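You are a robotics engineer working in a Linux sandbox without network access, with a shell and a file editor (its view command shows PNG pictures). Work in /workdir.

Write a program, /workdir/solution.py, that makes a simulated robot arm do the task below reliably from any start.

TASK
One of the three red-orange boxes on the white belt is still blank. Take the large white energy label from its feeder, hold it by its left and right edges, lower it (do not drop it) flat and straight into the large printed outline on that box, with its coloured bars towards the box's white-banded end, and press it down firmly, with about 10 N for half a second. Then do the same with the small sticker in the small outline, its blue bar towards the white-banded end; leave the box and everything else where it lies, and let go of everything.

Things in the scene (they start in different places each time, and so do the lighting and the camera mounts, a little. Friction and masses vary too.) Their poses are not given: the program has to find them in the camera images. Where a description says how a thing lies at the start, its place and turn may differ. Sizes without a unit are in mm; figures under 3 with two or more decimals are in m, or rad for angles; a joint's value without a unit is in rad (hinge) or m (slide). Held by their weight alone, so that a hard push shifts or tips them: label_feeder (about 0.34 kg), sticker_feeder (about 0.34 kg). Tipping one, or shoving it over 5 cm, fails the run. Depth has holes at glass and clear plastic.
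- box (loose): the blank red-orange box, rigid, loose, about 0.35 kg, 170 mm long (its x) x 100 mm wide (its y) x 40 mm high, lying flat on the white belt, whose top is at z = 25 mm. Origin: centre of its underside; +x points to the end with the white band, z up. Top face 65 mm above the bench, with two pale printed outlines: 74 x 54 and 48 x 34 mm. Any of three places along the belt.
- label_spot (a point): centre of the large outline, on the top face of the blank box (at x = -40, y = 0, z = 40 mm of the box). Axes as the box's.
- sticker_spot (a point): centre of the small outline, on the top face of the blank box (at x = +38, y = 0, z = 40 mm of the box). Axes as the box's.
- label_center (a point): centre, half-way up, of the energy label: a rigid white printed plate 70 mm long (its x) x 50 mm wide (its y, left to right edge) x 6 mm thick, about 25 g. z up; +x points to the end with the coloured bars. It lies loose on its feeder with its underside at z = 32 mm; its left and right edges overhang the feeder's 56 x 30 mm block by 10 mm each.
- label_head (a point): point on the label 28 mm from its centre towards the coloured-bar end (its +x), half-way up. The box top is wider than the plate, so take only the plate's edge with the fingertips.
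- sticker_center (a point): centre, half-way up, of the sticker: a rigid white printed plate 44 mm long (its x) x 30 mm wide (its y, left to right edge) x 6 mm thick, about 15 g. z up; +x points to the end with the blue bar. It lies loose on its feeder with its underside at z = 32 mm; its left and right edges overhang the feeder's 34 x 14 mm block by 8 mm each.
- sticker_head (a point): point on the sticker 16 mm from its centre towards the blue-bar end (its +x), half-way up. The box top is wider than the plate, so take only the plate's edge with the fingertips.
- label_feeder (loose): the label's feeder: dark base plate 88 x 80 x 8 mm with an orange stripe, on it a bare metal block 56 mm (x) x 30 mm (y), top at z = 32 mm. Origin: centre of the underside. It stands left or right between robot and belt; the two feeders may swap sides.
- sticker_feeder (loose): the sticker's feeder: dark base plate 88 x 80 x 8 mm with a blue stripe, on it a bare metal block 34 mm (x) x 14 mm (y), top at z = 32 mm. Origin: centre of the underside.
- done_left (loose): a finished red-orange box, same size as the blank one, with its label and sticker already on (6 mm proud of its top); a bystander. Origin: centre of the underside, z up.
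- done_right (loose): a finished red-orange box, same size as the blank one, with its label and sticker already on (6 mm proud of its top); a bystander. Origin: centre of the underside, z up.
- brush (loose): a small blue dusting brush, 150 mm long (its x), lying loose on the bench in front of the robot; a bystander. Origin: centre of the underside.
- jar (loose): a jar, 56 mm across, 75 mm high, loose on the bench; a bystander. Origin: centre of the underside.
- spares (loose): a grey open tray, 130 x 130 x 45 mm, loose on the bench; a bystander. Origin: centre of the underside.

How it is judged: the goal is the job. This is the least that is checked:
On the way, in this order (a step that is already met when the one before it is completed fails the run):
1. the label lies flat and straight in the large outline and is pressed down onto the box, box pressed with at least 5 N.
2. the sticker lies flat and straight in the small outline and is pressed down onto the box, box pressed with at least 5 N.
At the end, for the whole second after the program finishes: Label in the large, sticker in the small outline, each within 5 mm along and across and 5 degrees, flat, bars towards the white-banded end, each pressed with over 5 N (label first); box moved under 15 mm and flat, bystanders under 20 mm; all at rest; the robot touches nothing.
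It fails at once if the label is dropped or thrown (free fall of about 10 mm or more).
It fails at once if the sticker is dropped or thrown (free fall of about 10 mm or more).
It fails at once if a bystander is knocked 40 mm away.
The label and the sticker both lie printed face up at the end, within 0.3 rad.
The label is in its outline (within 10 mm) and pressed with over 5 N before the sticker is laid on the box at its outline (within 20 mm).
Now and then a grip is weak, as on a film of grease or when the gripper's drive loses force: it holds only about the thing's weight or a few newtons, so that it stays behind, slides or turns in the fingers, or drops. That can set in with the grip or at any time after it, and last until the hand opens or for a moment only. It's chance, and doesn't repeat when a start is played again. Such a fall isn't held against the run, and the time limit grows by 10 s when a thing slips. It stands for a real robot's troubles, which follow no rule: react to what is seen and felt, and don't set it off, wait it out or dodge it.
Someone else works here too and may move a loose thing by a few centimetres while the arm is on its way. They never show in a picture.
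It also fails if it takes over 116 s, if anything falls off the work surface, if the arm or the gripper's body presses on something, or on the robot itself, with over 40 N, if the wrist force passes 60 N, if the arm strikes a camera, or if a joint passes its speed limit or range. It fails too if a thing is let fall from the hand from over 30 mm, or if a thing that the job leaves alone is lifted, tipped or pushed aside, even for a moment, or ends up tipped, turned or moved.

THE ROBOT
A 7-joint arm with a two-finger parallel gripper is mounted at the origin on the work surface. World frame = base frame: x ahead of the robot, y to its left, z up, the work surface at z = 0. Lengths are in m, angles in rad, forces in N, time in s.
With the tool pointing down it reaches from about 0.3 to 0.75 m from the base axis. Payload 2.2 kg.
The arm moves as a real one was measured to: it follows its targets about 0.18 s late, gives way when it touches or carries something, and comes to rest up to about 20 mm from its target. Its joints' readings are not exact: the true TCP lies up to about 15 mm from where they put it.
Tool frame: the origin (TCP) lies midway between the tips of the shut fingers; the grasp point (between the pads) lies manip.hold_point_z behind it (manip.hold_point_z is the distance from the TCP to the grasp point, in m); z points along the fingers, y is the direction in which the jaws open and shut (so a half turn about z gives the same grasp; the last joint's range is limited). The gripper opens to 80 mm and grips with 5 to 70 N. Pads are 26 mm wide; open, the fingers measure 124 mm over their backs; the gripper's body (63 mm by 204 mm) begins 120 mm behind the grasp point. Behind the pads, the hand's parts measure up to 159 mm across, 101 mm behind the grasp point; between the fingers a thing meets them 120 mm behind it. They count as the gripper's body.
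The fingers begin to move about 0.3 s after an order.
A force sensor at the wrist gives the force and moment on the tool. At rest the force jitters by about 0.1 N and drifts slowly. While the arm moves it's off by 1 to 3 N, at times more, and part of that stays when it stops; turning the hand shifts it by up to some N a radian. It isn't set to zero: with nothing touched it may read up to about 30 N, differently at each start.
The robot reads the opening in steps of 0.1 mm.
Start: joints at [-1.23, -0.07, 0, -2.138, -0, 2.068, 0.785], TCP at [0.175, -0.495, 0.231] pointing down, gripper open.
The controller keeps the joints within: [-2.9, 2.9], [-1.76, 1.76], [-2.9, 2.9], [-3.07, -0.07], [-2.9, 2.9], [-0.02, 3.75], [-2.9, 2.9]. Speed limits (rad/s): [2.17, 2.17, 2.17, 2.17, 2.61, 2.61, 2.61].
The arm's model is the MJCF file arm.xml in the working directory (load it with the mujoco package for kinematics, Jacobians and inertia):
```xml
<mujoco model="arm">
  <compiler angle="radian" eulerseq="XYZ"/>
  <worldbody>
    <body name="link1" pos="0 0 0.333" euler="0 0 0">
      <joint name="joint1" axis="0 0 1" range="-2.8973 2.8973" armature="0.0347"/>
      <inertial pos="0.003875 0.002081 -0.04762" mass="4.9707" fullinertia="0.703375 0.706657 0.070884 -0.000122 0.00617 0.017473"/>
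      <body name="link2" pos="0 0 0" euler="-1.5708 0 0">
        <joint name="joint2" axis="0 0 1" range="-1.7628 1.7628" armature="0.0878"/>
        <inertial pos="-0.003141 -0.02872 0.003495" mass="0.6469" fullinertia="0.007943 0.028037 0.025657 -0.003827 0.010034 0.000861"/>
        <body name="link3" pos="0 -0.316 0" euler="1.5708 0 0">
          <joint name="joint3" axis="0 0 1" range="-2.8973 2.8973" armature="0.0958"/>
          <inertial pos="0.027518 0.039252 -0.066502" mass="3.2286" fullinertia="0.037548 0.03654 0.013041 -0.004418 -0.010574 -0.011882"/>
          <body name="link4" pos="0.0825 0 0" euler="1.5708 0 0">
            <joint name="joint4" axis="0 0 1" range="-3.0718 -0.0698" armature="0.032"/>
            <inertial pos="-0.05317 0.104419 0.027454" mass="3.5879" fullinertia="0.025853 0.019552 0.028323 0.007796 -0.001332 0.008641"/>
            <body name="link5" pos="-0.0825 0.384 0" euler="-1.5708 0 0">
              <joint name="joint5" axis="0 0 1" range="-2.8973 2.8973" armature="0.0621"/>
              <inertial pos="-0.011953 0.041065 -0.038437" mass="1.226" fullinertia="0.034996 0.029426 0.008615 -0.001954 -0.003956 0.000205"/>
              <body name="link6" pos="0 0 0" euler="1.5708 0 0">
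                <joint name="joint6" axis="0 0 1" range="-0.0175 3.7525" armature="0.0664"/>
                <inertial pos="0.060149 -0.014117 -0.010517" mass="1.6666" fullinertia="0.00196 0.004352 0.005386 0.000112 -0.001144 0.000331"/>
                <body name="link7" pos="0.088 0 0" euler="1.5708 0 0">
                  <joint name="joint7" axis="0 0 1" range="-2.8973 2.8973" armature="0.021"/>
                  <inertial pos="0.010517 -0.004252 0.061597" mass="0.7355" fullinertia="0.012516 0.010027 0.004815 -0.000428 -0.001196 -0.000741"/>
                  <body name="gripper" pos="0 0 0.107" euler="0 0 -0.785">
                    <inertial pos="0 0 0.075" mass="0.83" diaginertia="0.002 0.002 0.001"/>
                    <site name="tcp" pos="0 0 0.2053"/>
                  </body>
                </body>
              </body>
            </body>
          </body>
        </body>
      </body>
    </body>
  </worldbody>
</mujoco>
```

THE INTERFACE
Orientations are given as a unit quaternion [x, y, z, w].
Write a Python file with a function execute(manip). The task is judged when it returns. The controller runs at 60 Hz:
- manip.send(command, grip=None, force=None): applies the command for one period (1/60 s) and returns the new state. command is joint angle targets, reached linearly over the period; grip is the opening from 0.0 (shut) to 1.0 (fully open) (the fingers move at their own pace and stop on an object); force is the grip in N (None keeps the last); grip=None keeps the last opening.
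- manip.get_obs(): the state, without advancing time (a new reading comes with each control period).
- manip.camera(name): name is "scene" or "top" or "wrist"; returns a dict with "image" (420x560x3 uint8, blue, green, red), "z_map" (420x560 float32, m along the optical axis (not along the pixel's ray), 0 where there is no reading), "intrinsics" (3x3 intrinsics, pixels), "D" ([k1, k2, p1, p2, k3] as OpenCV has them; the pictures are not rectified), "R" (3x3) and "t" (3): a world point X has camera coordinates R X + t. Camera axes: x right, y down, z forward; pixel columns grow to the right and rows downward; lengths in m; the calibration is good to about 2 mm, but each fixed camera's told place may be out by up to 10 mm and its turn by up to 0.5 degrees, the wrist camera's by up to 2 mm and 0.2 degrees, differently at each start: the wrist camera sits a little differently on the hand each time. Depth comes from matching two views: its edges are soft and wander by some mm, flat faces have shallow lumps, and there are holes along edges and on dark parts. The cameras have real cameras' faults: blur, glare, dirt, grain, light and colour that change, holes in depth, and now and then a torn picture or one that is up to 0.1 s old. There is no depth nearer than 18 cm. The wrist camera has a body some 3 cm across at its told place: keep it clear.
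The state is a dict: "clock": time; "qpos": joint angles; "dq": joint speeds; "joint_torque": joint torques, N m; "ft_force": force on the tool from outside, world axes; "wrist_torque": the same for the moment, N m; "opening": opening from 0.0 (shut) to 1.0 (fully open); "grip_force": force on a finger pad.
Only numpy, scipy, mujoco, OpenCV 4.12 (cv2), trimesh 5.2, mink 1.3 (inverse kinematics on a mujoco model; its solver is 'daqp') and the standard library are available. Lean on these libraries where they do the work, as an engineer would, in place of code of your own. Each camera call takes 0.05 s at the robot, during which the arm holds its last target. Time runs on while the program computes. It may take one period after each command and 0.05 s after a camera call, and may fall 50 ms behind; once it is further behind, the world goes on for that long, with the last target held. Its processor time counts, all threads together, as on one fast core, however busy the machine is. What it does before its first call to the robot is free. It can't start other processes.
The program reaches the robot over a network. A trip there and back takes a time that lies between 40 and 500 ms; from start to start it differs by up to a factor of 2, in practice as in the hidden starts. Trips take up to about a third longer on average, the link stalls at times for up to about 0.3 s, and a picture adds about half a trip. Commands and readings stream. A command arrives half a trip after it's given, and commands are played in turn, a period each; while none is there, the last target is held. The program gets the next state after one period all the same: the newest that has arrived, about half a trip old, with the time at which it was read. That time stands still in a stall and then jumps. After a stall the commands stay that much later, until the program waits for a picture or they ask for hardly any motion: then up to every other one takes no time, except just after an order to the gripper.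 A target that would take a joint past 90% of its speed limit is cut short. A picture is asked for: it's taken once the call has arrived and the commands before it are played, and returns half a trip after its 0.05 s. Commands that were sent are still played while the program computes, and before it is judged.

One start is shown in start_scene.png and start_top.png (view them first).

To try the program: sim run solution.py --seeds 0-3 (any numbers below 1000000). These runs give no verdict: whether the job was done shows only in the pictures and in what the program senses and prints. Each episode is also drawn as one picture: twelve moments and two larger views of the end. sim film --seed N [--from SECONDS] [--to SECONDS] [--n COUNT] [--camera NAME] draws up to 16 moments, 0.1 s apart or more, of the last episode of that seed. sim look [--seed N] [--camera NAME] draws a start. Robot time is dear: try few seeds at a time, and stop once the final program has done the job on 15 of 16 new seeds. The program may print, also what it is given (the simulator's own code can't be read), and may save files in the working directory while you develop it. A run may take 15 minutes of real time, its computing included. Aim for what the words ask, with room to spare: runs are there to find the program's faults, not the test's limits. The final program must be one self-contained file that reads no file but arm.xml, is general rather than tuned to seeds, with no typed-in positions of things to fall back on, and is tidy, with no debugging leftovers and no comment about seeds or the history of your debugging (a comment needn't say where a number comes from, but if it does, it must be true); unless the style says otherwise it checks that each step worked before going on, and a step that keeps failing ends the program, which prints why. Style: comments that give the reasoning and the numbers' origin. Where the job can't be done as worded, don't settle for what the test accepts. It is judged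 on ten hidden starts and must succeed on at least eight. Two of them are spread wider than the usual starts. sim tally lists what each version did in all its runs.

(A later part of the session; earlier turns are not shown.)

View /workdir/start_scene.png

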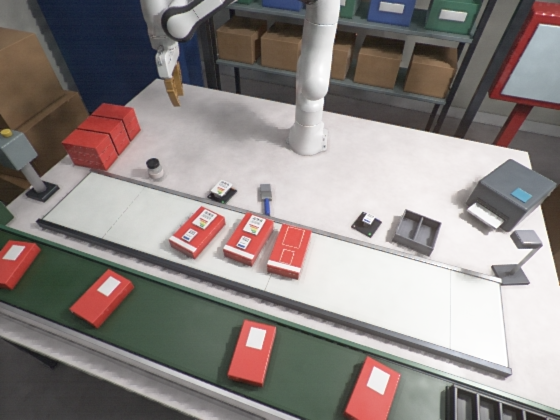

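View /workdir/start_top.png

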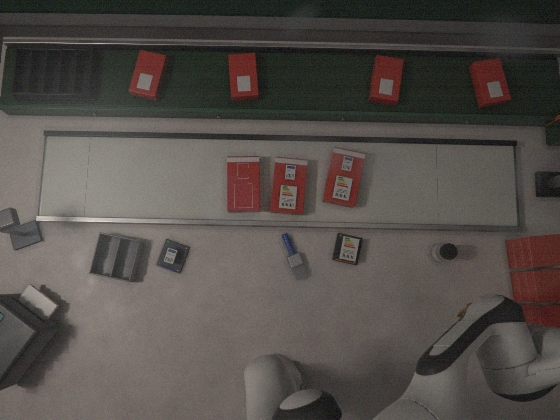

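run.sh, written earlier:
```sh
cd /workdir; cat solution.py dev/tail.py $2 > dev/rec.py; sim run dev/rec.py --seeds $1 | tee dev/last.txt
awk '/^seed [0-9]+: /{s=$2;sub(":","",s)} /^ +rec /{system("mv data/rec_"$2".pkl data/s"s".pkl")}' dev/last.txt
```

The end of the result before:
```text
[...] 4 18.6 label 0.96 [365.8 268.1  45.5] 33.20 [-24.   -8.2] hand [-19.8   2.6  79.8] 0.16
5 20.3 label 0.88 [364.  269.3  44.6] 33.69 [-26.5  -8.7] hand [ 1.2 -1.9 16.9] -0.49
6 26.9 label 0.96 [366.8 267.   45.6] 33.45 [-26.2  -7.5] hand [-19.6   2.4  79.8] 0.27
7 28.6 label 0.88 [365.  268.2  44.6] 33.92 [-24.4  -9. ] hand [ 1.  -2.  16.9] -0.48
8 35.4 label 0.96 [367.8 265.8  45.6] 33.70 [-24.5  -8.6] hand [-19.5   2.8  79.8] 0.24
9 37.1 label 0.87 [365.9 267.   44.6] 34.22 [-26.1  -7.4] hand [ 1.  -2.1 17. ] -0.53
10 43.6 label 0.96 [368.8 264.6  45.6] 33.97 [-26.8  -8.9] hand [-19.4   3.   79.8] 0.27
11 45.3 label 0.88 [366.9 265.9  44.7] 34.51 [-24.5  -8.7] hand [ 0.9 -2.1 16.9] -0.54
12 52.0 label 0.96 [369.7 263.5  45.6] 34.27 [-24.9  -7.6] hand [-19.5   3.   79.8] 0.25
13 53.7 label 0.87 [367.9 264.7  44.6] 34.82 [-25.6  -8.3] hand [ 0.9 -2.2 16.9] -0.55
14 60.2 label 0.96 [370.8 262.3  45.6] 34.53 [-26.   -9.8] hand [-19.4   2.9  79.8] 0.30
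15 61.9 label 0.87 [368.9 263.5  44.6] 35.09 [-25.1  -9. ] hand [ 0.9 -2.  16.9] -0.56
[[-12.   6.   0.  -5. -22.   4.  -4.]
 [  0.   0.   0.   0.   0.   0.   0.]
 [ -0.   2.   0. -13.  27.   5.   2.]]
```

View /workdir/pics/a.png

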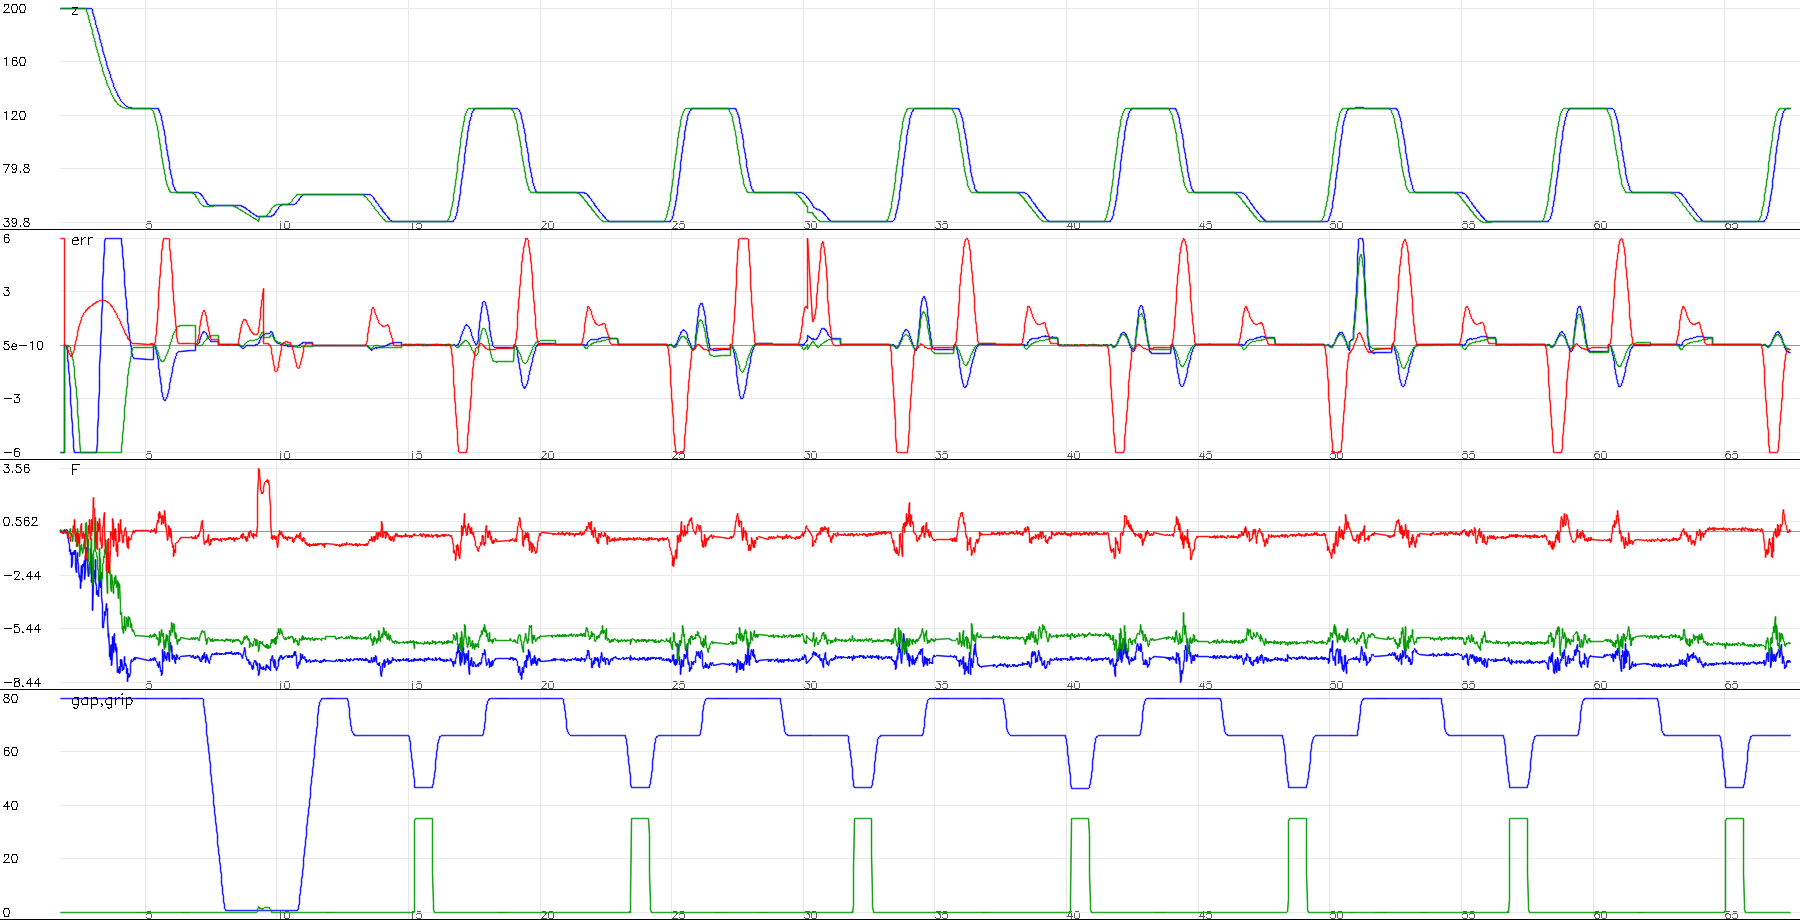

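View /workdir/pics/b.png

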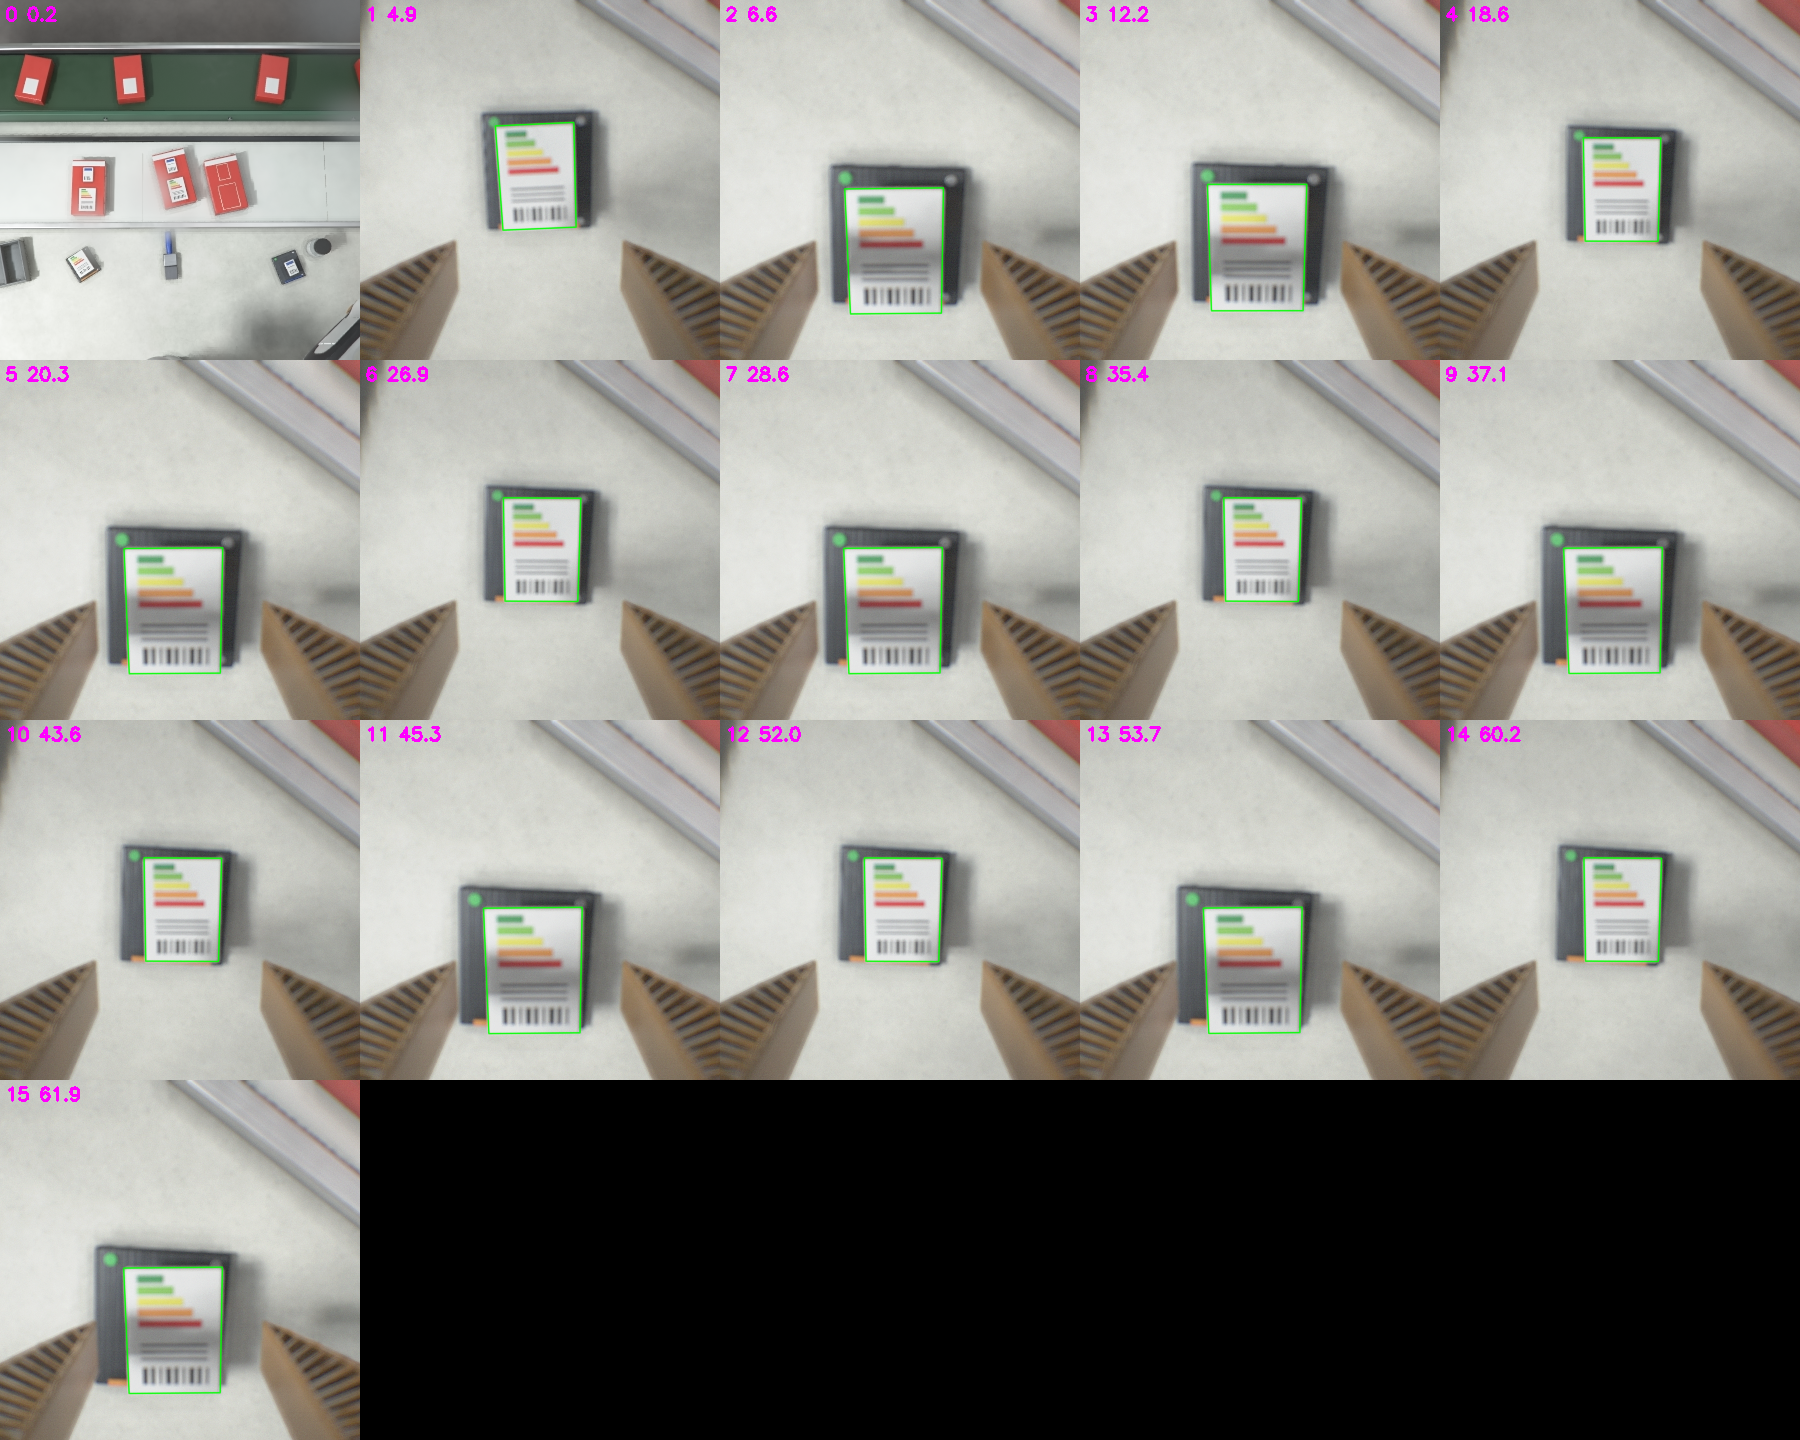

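```bash
cd /workdir; python - <<'E'
s=open('solution.py').read()
s=s.replace('''JAW_ROOM =''','''FINGER_FLEX = 0.0036    # Measured: at that force the opening reads this much under a plate's width.
JAW_ROOM =''',1)
s=s.replace("abs(arm.gap - width) > 0.003","abs(arm.gap + FINGER_FLEX - width) > 0.004").replace("self.holding.size[1] - 0.004","self.holding.size[1] - FINGER_FLEX - 0.004")
open('solution.py','w').write(s)
E
bash dev/run.sh 0; python dev/show.py 0
```

View /workdir/pics/a.png

View /workdir/pics/b.png

```text
seed 0: ran (47.66 s, 2.92 s of it while the program computed)
  peaks (forces smoothed over 0.04 s; joint_speed as a share of its limit): {'wrist_N': 10.83, 'joint_speed': 0.62}
  printed:
    [ 10.2 s] fingertips calibrated: -1.0 mm
    [ 15.4 s] label gripped, 3.9 mm down its edges
    [ 23.4 s] label pressed with 10.3 N, fingertips 2.2 mm over the box
    [ 26.9 s] label lies [-0.8 -0.2  0. ] mm and 0.0 degrees from its place
    [ 34.6 s] sticker gripped, 3.8 mm down its edges
    [ 42.4 s] sticker pressed with 9.9 N, fingertips 2.2 mm over the box
    [ 45.9 s] sticker lies [ 0.7 -0.9 -0.1] mm and -0.8 degrees from its place
    [ 45.9 s] done
    rec 555269
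seed 0 drawn, picture: /workdir/pics/film_25_0.png
1 run
1 4.9 label 0.96 [364.1 268.5  45.5] 32.72 [-23.9  -8.2] hand [-26.3   0.3  80.2] -2.63
2 6.6 label 0.88 [362.  270.1  44.6] 33.28 [-23.4  -9.8] hand [ 1.3 -1.4 17. ] -0.69
3 12.1 label 0.88 [362.9 270.7  44.6] 33.33 [-25.   -9.1] hand [-1.  -0.1 16.1] -0.06
4 18.8 label 0.84 [ 548.2 -185.8  128.8] 10.15 [1.6 3.3] hand [ 0.1  1.1 -4.9] -0.02
4 18.8 box 0.98 [ 600.6 -189.5   73.8] 11.04 [-20.7  21.3] hand [-49.7  13.4  51.2] -0.89
5 20.3 label 0.85 [ 560.9 -196.1   94.5] 10.99 [-20.5  20.5] hand [ 0.2  1.1 -4.9] 0.00
5 20.3 box 0.98 [ 600.6 -188.3   73.5] 11.33 [-22.7  19.4] hand [-40.    0.7  16.8] -0.33
6 26.4 label 0.93 [ 560.7 -197.6   79.3] 11.31 [-18.6  20.3] hand [-18.6   0.2  45.3] 0.03
7 26.9 label 0.94 [ 560.7 -197.6   79.3] 11.30 [-17.2  18.3] hand [-18.6   0.3  45.3] 0.04
7 26.9 box 0.98 [ 600.8 -189.7   73.8] 11.25 [-18.   21.5] hand [-59.4  -0.   51.4] 0.09
8 29.2 sticker 0.97 [ 339.  -391.4   45.6] 21.65 [ 0.3 33.3] hand [-11.6  15.8  80.3] -1.66
9 31.0 sticker 0.95 [ 340.5 -389.2   45.2] 21.78 [-8.5 28.4] hand [-1.6 -1.7 17.8] -0.13
10 37.8 sticker 0.87 [ 628.5 -183.5  128.2] 11.49 [-17.2  21.8] hand [ 0.   0.5 -4.9] -0.22
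10 37.8 box 0.98 [ 601.1 -188.3   72.6] 11.18 [-33.8  19.4] hand [29.5 -1.5 49.9] 0.11
11 39.3 sticker 0.87 [ 637.7 -180.8   94.8] 10.85 [-33.5  20. ] hand [ 0.   0.7 -4.9] 0.16
11 39.3 box 0.96 [ 600.6 -187.    72. ] 11.09 [-40.6  16.3] hand [38.4 -0.9 16.6] -0.08
12 45.4 sticker 0.96 [ 638.8 -181.6   80. ] 10.37 [-26.4  10.8] hand [-18.6   1.1  44.5] 0.73
13 45.9 sticker 0.96 [ 638.8 -181.6   80. ] 10.40 [-27.1  15.5] hand [-18.6   0.9  44.5] 0.70
13 45.9 box 0.98 [ 600.8 -188.3   73.4] 11.18 [-21.7  20.3] hand [19.8  0.1 50.3] -0.09
[[-25. -18.   0.  28. -26.   4.  -3.]
 [  0.   0.   0.   0.   0.   0.   0.]
 [-25. -46.   0.  14.  23.   6.   2.]]
```

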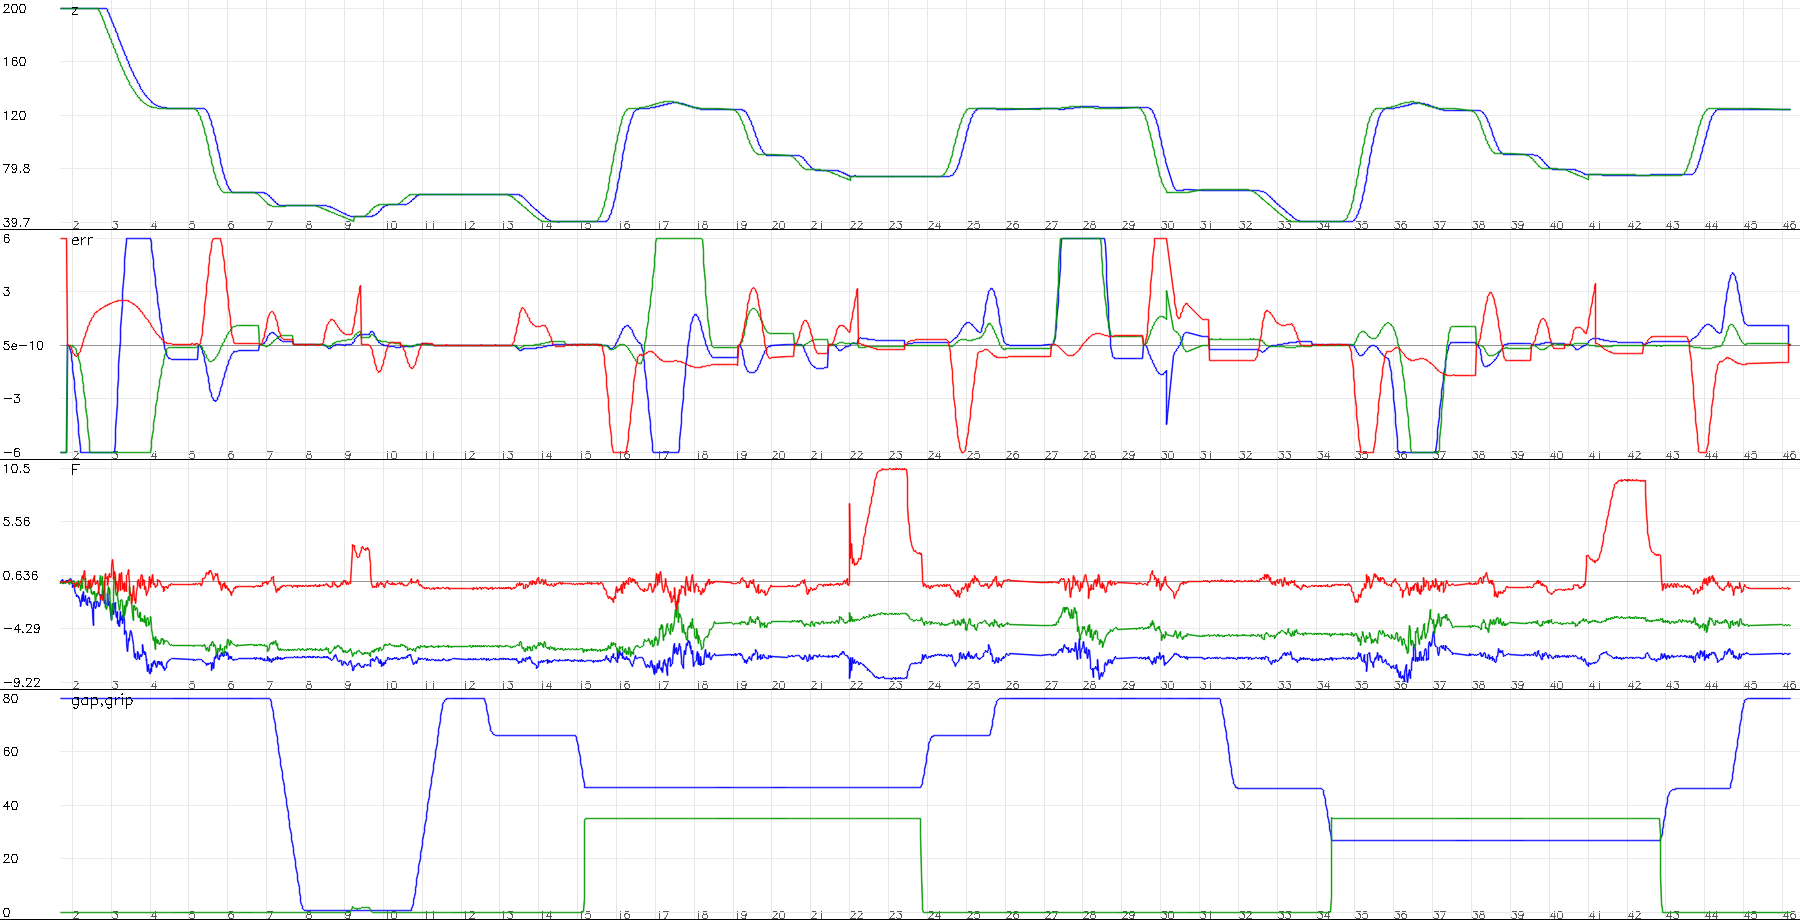

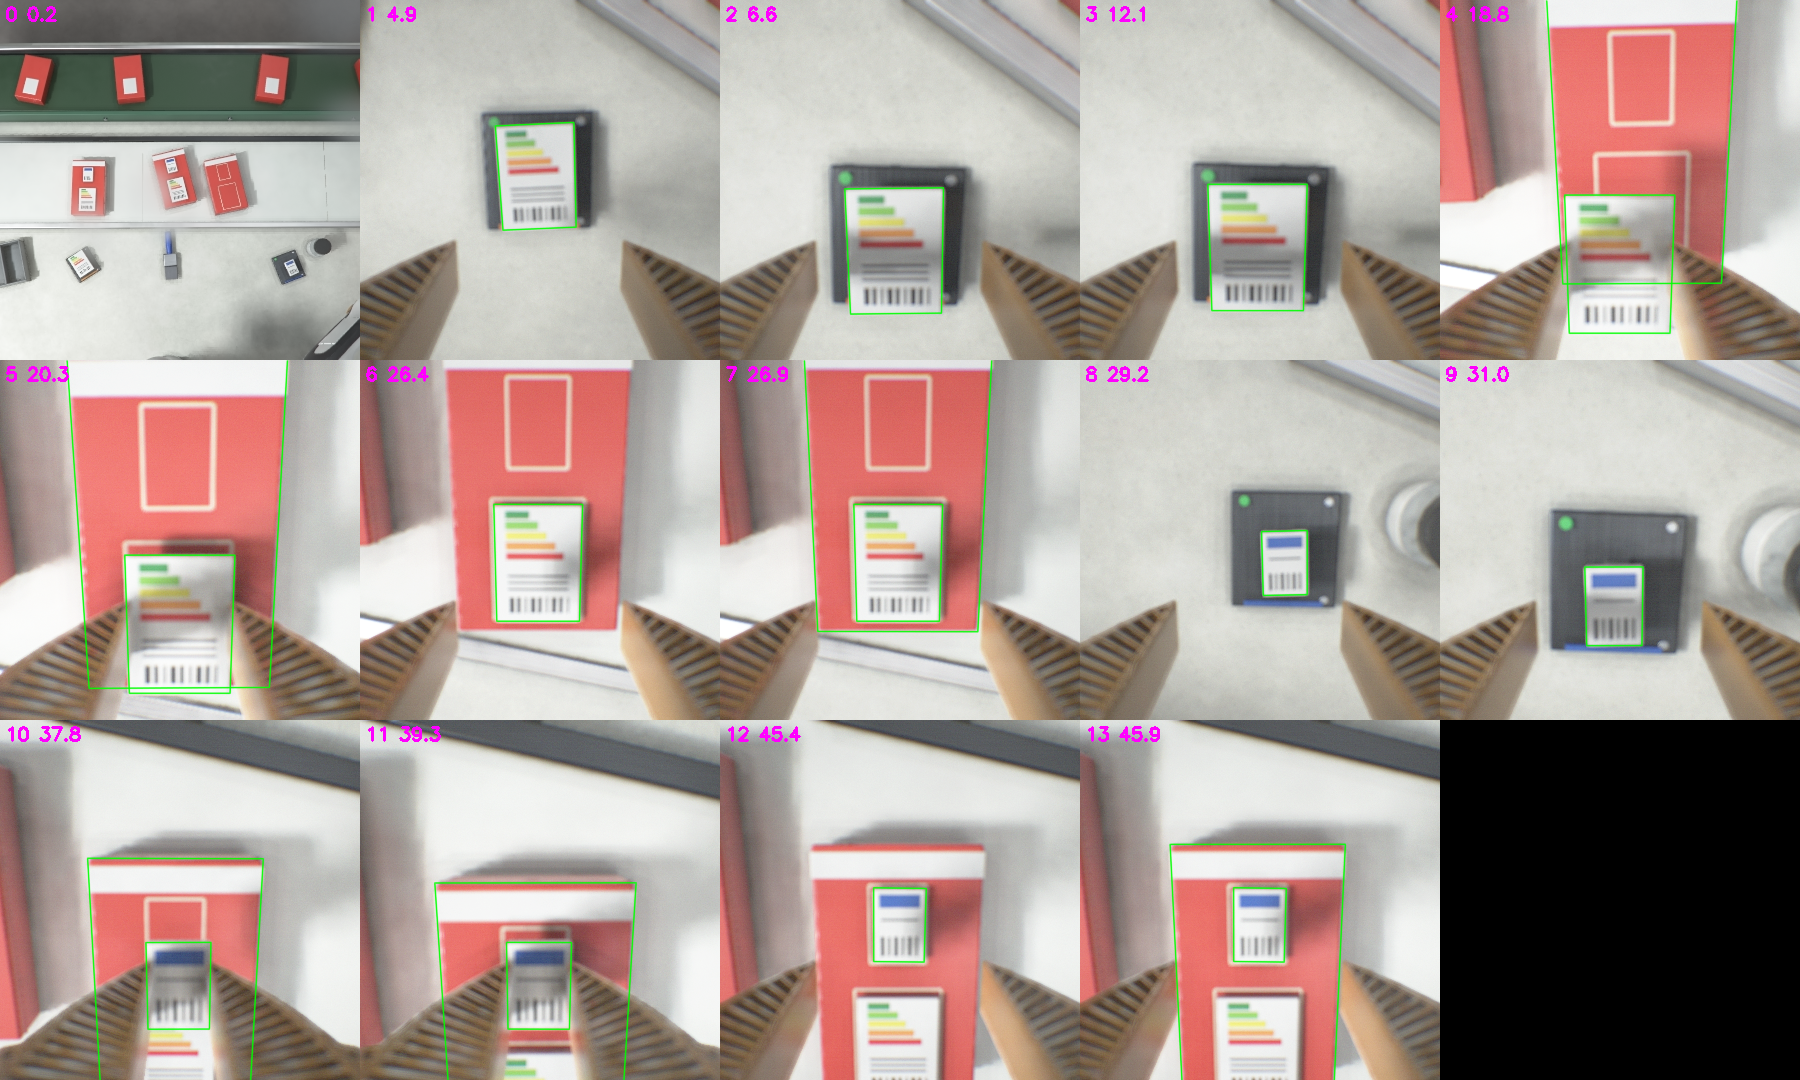

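```bash
cd /workdir; python - <<'E'
s=open('solution.py').read()
def rep(a,b):
    global s
    assert s.count(a)==1,(s.count(a),a)
    s=s.replace(a,b)
rep('''        points = points[np.isfinite(points[:, 2])]
        if len(points) < 200:
            return None
        design = np.column_stack([points[:, :2], np.ones(len(points))])
''','''        points = points[points[:, 0] < 0.062]  # Drops the holes, and a box's band, which stands proud.
        if len(points) < 200:
            return None
        # A narrow strip says little about tilt: across one, keep the tilt that T has.
        wide = points[:, :2].std(axis=0) > 0.1 * np.array(thing.size)
        design = np.column_stack([points[:, :2] * wide, np.ones(len(points))])
''')
rep("JAW_ROOM = 0.016        # 8 mm a side: ample for aiming,","JAW_ROOM = 0.014        # 7 mm a side: ample for aiming,")
rep('''        start = self.clock
        while self.clock - start < at_least or (not until() and self.clock - start < at_most):
            self.step()
''','''        """Hold still. Time lost in a stall of the link does not count."""
        waited = 0.0
        while waited < at_least or (not until() and waited < at_most):
            waited += self.step()
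''')
rep('''        """One control period at self.q, pushing along the fingers with the given force."""''',
'''        """One control period at self.q, pushing along the fingers with the given force.

        Returns the time that the new reading stands for: none if a stalled link repeated the last.
        """''')
rep('''        if self.clock > self.recent[-1]["clock"]:  # A stalled link repeats its last reading.
            self.recent.append(self.state)
        self.on_step()
''','''        if self.clock <= self.recent[-1]["clock"]:
            return 0.0
        self.recent.append(self.state)
        self.on_step()
        return DT
''')
rep('''self.wait(0.25, lambda: self.steady("qpos", 6e-4))  # 0.25 s: about a round trip.''','''self.wait(0.5, lambda: self.steady("qpos", 6e-4))  # 0.5 s: the longest round trip.''')
rep('''        start, firm_since, trim, loads = self.clock, self.clock, 0.0, []
        while self.clock - firm_since < PRESS_TIME + 0.1:
            elapsed, load = self.clock - start, self.load()
''','''        elapsed, firm_since, trim, loads = 0.0, 0.0, 0.0, []
        while elapsed - firm_since < PRESS_TIME:
            load = self.load()
''')
rep("firm_since, loads = self.clock, []","firm_since, loads = elapsed, []")
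rep("if abs(load - PRESS_FORCE) > 1.5:","if abs(load - PRESS_FORCE) > 1.2:")
rep("            self.step(push=np.interp","            elapsed += self.step(push=np.interp")
rep("self.clock - start > 0.9), 3.0)","self.clock - start > 1.3), 3.0)")
rep("# They start 0.3 s and a round trip after the order: standing still means nothing till then.","# Their start may show only after 0.3 s, a round trip and a stall: till then, stillness means nothing.")
rep('''        for _ in range(5):
            self.arm.move(T @ pose(z=HOVER) @ turn)
            self.arm.set_gap(FULL_OPENING)
            seen = self.see_plate(plate, T, turn=0.7)
            if seen is None:
                continue
''','''        self.arm.set_gap(plate.size[1] + JAW_ROOM)
        for _ in range(4):
            self.arm.move(T @ pose(z=HOVER) @ turn)
            seen = self.see_plate(plate, T, turn=0.7)
            if seen is None:  # One bad picture proves nothing.
                seen = self.see_plate(plate, T)
            if seen is None:
                break
''')
rep('''        self.arm.gap_order = FULL_OPENING
        if abs(offset)''','''        if abs(offset)''')
rep('''        arm.set_gap(width + JAW_ROOM)
        grasp =''','''        grasp =''')
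rep('''            # First from close by; then from higher up and at any height that it may have fallen to.
            for height, radius, levels in ((TRAVEL_HEIGHT, SEARCH_RADIUS, [lead[2, 3]]),
                                           (0.19, 0.14, [FEEDER_PLATE_TOP, PLATE_THICKNESS, BOX_TOP + 0.01])):
                # Standing back a little puts the place ahead of the fingers, in clear view.
                self.travel(lead @ self.grasp_turn(lead) @ pose(-0.02), height)
''','''            # First from close by; then from higher up, and at any level that it may have fallen to.
            # Standing back brings into view what the fingers would hide.
            anywhere = (FEEDER_PLATE_TOP, PLATE_THICKNESS, BOX_TOP + 2 * PLATE_THICKNESS)
            for height, back, radius, levels in ((TRAVEL_HEIGHT, 0.02, SEARCH_RADIUS, [lead[2, 3]]),
                                                 (0.18, 0.02, 0.16, anywhere), (0.18, 0.13, 0.16, anywhere)):
                stand = lead @ self.grasp_turn(lead) @ pose(-back)
                distance = np.hypot(*stand[:2, 3])
                stand[:2, 3] *= np.clip(distance, *REACH) / distance
                self.travel(stand, height)
''')
rep("FULL_OPENING = 0.080\n","REACH = (0.30, 0.75)\nFULL_OPENING = 0.080\n")
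rep("(np.hypot(x, y) < 0.25) | (np.hypot(x, y) > 0.80)","(np.hypot(x, y) < REACH[0] - 0.05) | (np.hypot(x, y) > REACH[1] + 0.05)")
rep("            self.score = score\n            if score > 0.75 and","            if score > 0.7 and")
rep('''            self.placed.append(plate)
''','''            self.placed.append(plate)
        self.apply(LABEL, pressed=True)  # It may have been moved while the sticker was fetched.
''')
open('solution.py','w').write(s)
E
bash dev/run.sh 1-4
```

```text
seed 1: ran (5.77 s, 1.44 s of it while the program computed)
  peaks (forces smoothed over 0.04 s; joint_speed as a share of its limit): {'wrist_N': 1.54, 'joint_speed': 0.62}
  printed:
    Traceback (most recent call last):
      File "/workdir/dev/rec.py", line 879, in execute
        try:_execute(Spy(manip))
            ~~~~~~~~^^^^^^^^^^^^
      File "/workdir/dev/rec.py", line 852, in execute
        job.run()
        ~~~~~~~^^
      File "/workdir/dev/rec.py", line 843, in run
        self.apply(plate)
        ~~~~~~~~~~^^^^^^^
      File "/workdir/dev/rec.py", line 826, in apply
        T, in_place = self.inspect(plate)
                      ~~~~~~~~~~~~^^^^^^^
      File "/workdir/dev/rec.py", line 795, in inspect
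        T = self.locate(plate)
      File "/workdir/dev/rec.py", line 664, in locate
        self.travel(stand, height)
        ~~~~~~~~~~~^^^^^^^^^^^^^^^
      File "/workdir/dev/rec.py", line 621, in travel
        self.arm.move(pose(z=height - T[2, 3]) @ T)
        ~~~~~~~~~~~~~^^^^^^^^^^^^^^^^^^^^^^^^^^^^^^
      File "/workdir/dev/rec.py", line 521, in move
        self.settle()
        ~~~~~~~~~~~^^
      File "/workdir/dev/rec.py", line 500, in settle
        self.wait(0.5, lambda: self.steady("qpos", 6e-4))  # 0.5 s: the longest round trip.
        ~~~~~~~~~^^^^^^^^^^^^^^^^^^^^^^^^^^^^^^^^^^^^^^^^
      File "/workdir/dev/rec.py", line 486, in wait
        waited += self.step()
    TypeError: unsupported operand type(s) for +=: 'float' and 'NoneType'
    
    rec 978465
seed 2: ran (4.99 s, 1.48 s of it while the program computed)
  peaks (forces smoothed over 0.04 s; joint_speed as a share of its limit): {'wrist_N': 0.77, 'joint_speed': 0.52}
  printed:
    Traceback (most recent call last):
      File "/workdir/dev/rec.py", line 879, in execute
        try:_execute(Spy(manip))
            ~~~~~~~~^^^^^^^^^^^^
      File "/workdir/dev/rec.py", line 852, in execute
        job.run()
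        ~~~~~~~^^
      File "/workdir/dev/rec.py", line 843, in run
        self.apply(plate)
        ~~~~~~~~~~^^^^^^^
      File "/workdir/dev/rec.py", line 826, in apply
        T, in_place = self.inspect(plate)
                      ~~~~~~~~~~~~^^^^^^^
      File "/workdir/dev/rec.py", line 795, in inspect
        T = self.locate(plate)
      File "/workdir/dev/rec.py", line 664, in locate
        self.travel(stand, height)
        ~~~~~~~~~~~^^^^^^^^^^^^^^^
      File "/workdir/dev/rec.py", line 621, in travel
        self.arm.move(pose(z=height - T[2, 3]) @ T)
        ~~~~~~~~~~~~~^^^^^^^^^^^^^^^^^^^^^^^^^^^^^^
      File "/workdir/dev/rec.py", line 521, in move
        self.settle()
        ~~~~~~~~~~~^^
      File "/workdir/dev/rec.py", line 500, in settle
        self.wait(0.5, lambda: self.steady("qpos", 6e-4))  # 0.5 s: the longest round trip.
        ~~~~~~~~~^^^^^^^^^^^^^^^^^^^^^^^^^^^^^^^^^^^^^^^^
      File "/workdir/dev/rec.py", line 486, in wait
        waited += self.step()
    TypeError: unsupported operand type(s) for +=: 'float' and 'NoneType'
    
    rec 939126
seed 3: ran (6.02 s, 1.48 s of it while the program computed)
  peaks (forces smoothed over 0.04 s; joint_speed as a share of its limit): {'wrist_N': 1.54, 'joint_speed': 0.62}
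  printed:
    Traceback (most recent call last):
      File "/workdir/dev/rec.py", line 879, in execute
        try:_execute(Spy(manip))
            ~~~~~~~~^^^^^^^^^^^^
      File "/workdir/dev/rec.py", line 852, in execute
        job.run()
        ~~~~~~~^^
      File "/workdir/dev/rec.py", line 843, in run
        self.apply(plate)
        ~~~~~~~~~~^^^^^^^
      File "/workdir/dev/rec.py", line 826, in apply
        T, in_place = self.inspect(plate)
                      ~~~~~~~~~~~~^^^^^^^
      File "/workdir/dev/rec.py", line 795, in inspect
        T = self.locate(plate)
      File "/workdir/dev/rec.py", line 664, in locate
        self.travel(stand, height)
        ~~~~~~~~~~~^^^^^^^^^^^^^^^
      File "/workdir/dev/rec.py", line 621, in travel
        self.arm.move(pose(z=height - T[2, 3]) @ T)
        ~~~~~~~~~~~~~^^^^^^^^^^^^^^^^^^^^^^^^^^^^^^
      File "/workdir/dev/rec.py", line 521, in move
        self.settle()
        ~~~~~~~~~~~^^
      File "/workdir/dev/rec.py", line 500, in settle
        self.wait(0.5, lambda: self.steady("qpos", 6e-4))  # 0.5 s: the longest round trip.
        ~~~~~~~~~^^^^^^^^^^^^^^^^^^^^^^^^^^^^^^^^^^^^^^^^
      File "/workdir/dev/rec.py", line 486, in wait
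        waited += self.step()
    TypeError: unsupported operand type(s) for +=: 'float' and 'NoneType'
    
    rec 23328
seed 4: ran (5.32 s, 1.45 s of it while the program computed)
  peaks (forces smoothed over 0.04 s; joint_speed as a share of its limit): {'wrist_N': 0.56, 'joint_speed': 0.52}
  printed:
    Traceback (most recent call last):
      File "/workdir/dev/rec.py", line 879, in execute
        try:_execute(Spy(manip))
            ~~~~~~~~^^^^^^^^^^^^
      File "/workdir/dev/rec.py", line 852, in execute
        job.run()
        ~~~~~~~^^
      File "/workdir/dev/rec.py", line 843, in run
        self.apply(plate)
        ~~~~~~~~~~^^^^^^^
      File "/workdir/dev/rec.py", line 826, in apply
        T, in_place = self.inspect(plate)
                      ~~~~~~~~~~~~^^^^^^^
      File "/workdir/dev/rec.py", line 795, in inspect
        T = self.locate(plate)
      File "/workdir/dev/rec.py", line 664, in locate
        self.travel(stand, height)
        ~~~~~~~~~~~^^^^^^^^^^^^^^^
      File "/workdir/dev/rec.py", line 621, in travel
        self.arm.move(pose(z=height - T[2, 3]) @ T)
        ~~~~~~~~~~~~~^^^^^^^^^^^^^^^^^^^^^^^^^^^^^^
      File "/workdir/dev/rec.py", line 521, in move
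        self.settle()
        ~~~~~~~~~~~^^
      File "/workdir/dev/rec.py", line 500, in settle
        self.wait(0.5, lambda: self.steady("qpos", 6e-4))  # 0.5 s: the longest round trip.
        ~~~~~~~~~^^^^^^^^^^^^^^^^^^^^^^^^^^^^^^^^^^^^^^^^
      File "/workdir/dev/rec.py", line 486, in wait
        waited += self.step()
    TypeError: unsupported operand type(s) for +=: 'float' and 'NoneType'
    
    rec 16383
seed 1 drawn, picture: /workdir/pics/film_29_1.png
seed 2 drawn, picture: /workdir/pics/film_29_2.png
seed 3 drawn, picture: /workdir/pics/film_29_3.png
seed 4 drawn, picture: /workdir/pics/film_29_4.png
4 run
```

```bash
cd /workdir; sed -i 's/^    _step(self,\*a,\*\*k);\(.*\)$/    r=_step(self,*a,**k);\1;return r/' dev/tail.py; grep -n '_step(self' dev/tail.py; wc -l solution.py; bash dev/run.sh 1-4
```

```text
16:    r=_step(self,*a,**k);REC['L'].append((self.q.copy(),self.state,self.torque.copy(),self.learnt.copy()));return r
856 solution.py
seed 1: ran (59.61 s, 3.23 s of it while the program computed)
  peaks (forces smoothed over 0.04 s; joint_speed as a share of its limit): {'wrist_N': 9.81, 'joint_speed': 0.62}
  printed:
    [ 11.9 s] fingertips calibrated: -0.1 mm
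    [ 17.8 s] label gripped, 3.9 mm down its edges
    [ 26.6 s] label pressed with 9.7 N, fingertips 2.0 mm over the box
    [ 30.6 s] label lies [0.7 0.2 0. ] mm and -0.2 degrees from its place
    [ 41.7 s] sticker gripped, 3.6 mm down its edges
    [ 51.2 s] sticker pressed with 10.0 N, fingertips 2.3 mm over the box
    [ 55.1 s] sticker lies [0.8 0.1 0.1] mm and -0.2 degrees from its place
    [ 57.6 s] label lies [0.3 0.2 0. ] mm and -0.2 degrees from its place
    [ 57.6 s] done
    rec 940753
seed 2: stopped at 116.01 s: out of time (116.01 s, 4.74 s of it while the program computed)
  peaks (forces smoothed over 0.04 s; joint_speed as a share of its limit): {'wrist_N': 9.92, 'joint_speed': 0.52}
  printed:
    [ 10.8 s] fingertips calibrated: +0.9 mm
    [ 16.5 s] label gripped, 3.8 mm down its edges
    [ 26.0 s] label pressed with 9.6 N, fingertips 2.0 mm over the box
    [ 29.8 s] label lies [ 1.4 -0.   0. ] mm and -0.4 degrees from its place
    [ 39.1 s] sticker gripped, 3.3 mm down its edges
    [ 49.2 s] sticker pressed with 9.6 N, fingertips 2.3 mm over the box
    [ 52.8 s] sticker lies [-11.9   0.6   0. ] mm and 0.7 degrees from its place
    [ 58.4 s] sticker gripped, 3.8 mm down its edges
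    [ 67.6 s] sticker pressed with 9.5 N, fingertips 1.9 mm over the box
    [ 71.2 s] sticker lies [-10.8   0.8  -0. ] mm and 0.8 degrees from its place
    [ 76.9 s] sticker gripped, 3.7 mm down its edges
    [ 85.6 s] sticker pressed with 9.7 N, fingertips 1.9 mm over the box
    [ 89.2 s] sticker lies [-11.7   0.5   0. ] mm and 0.7 degrees from its place
    [ 94.9 s] sticker gripped, 3.6 mm down its edges
    [105.8 s] could not line up over the box; trying again
    [111.3 s] sticker lies [ 2.9 -6.8  0.1] mm and 4.3 degrees from its place
seed 3: stopped at 116.01 s: out of time (116.01 s, 4.83 s of it while the program computed)
  peaks (forces smoothed over 0.04 s; joint_speed as a share of its limit): {'wrist_N': 9.67, 'joint_speed': 0.62}
  printed:
    [ 12.3 s] fingertips calibrated: -1.1 mm
    [ 18.2 s] label gripped, 4.0 mm down its edges
    [ 26.8 s] label pressed with 9.5 N, fingertips 1.9 mm over the box
    [ 30.7 s] label lies [ 0.3 -0.4  0. ] mm and 0.5 degrees from its place
    [ 41.7 s] sticker gripped, 3.6 mm down its edges
    [ 54.4 s] could not line up over the box; trying again
    [ 60.2 s] sticker lies [ 2.6 12.3  0.1] mm and -6.0 degrees from its place
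    [ 66.2 s] sticker gripped, 3.9 mm down its edges
    [ 77.2 s] could not line up over the box; trying again
    [ 83.0 s] sticker lies [ 2.4 12.2  0.1] mm and -5.9 degrees from its place
    [ 89.0 s] sticker gripped, 3.8 mm down its edges
    [100.1 s] could not line up over the box; trying again
    [106.0 s] sticker lies [1.8 7.4 0. ] mm and -4.9 degrees from its place
    [111.9 s] sticker gripped, 3.8 mm down its edges
seed 4: ran (56.55 s, 3.31 s of it while the program computed)
  peaks (forces smoothed over 0.04 s; joint_speed as a share of its limit): {'wrist_N': 9.87, 'joint_speed': 0.52}
  printed:
    [ 11.2 s] fingertips calibrated: +2.7 mm
    [ 16.9 s] label gripped, 4.0 mm down its edges
    [ 26.3 s] label pressed with 9.5 N, fingertips 1.8 mm over the box
    [ 30.2 s] label lies [ 0.7 -0.6  0.1] mm and -0.1 degrees from its place
    [ 39.0 s] sticker gripped, 3.5 mm down its edges
    [ 48.3 s] sticker pressed with 9.4 N, fingertips 2.3 mm over the box
    [ 52.2 s] sticker lies [0.3 0.1 0.1] mm and -0.7 degrees from its place
    [ 54.6 s] label lies [ 0.3 -0.6  0.1] mm and -0.2 degrees from its place
    [ 54.6 s] done
    rec 41854
seed 1 drawn, picture: /workdir/pics/film_33_1.png
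seed 2 drawn, picture: /workdir/pics/film_33_2.png
seed 3 drawn, picture: /workdir/pics/film_33_3.png
seed 4 drawn, picture: /workdir/pics/film_33_4.png
4 run
```

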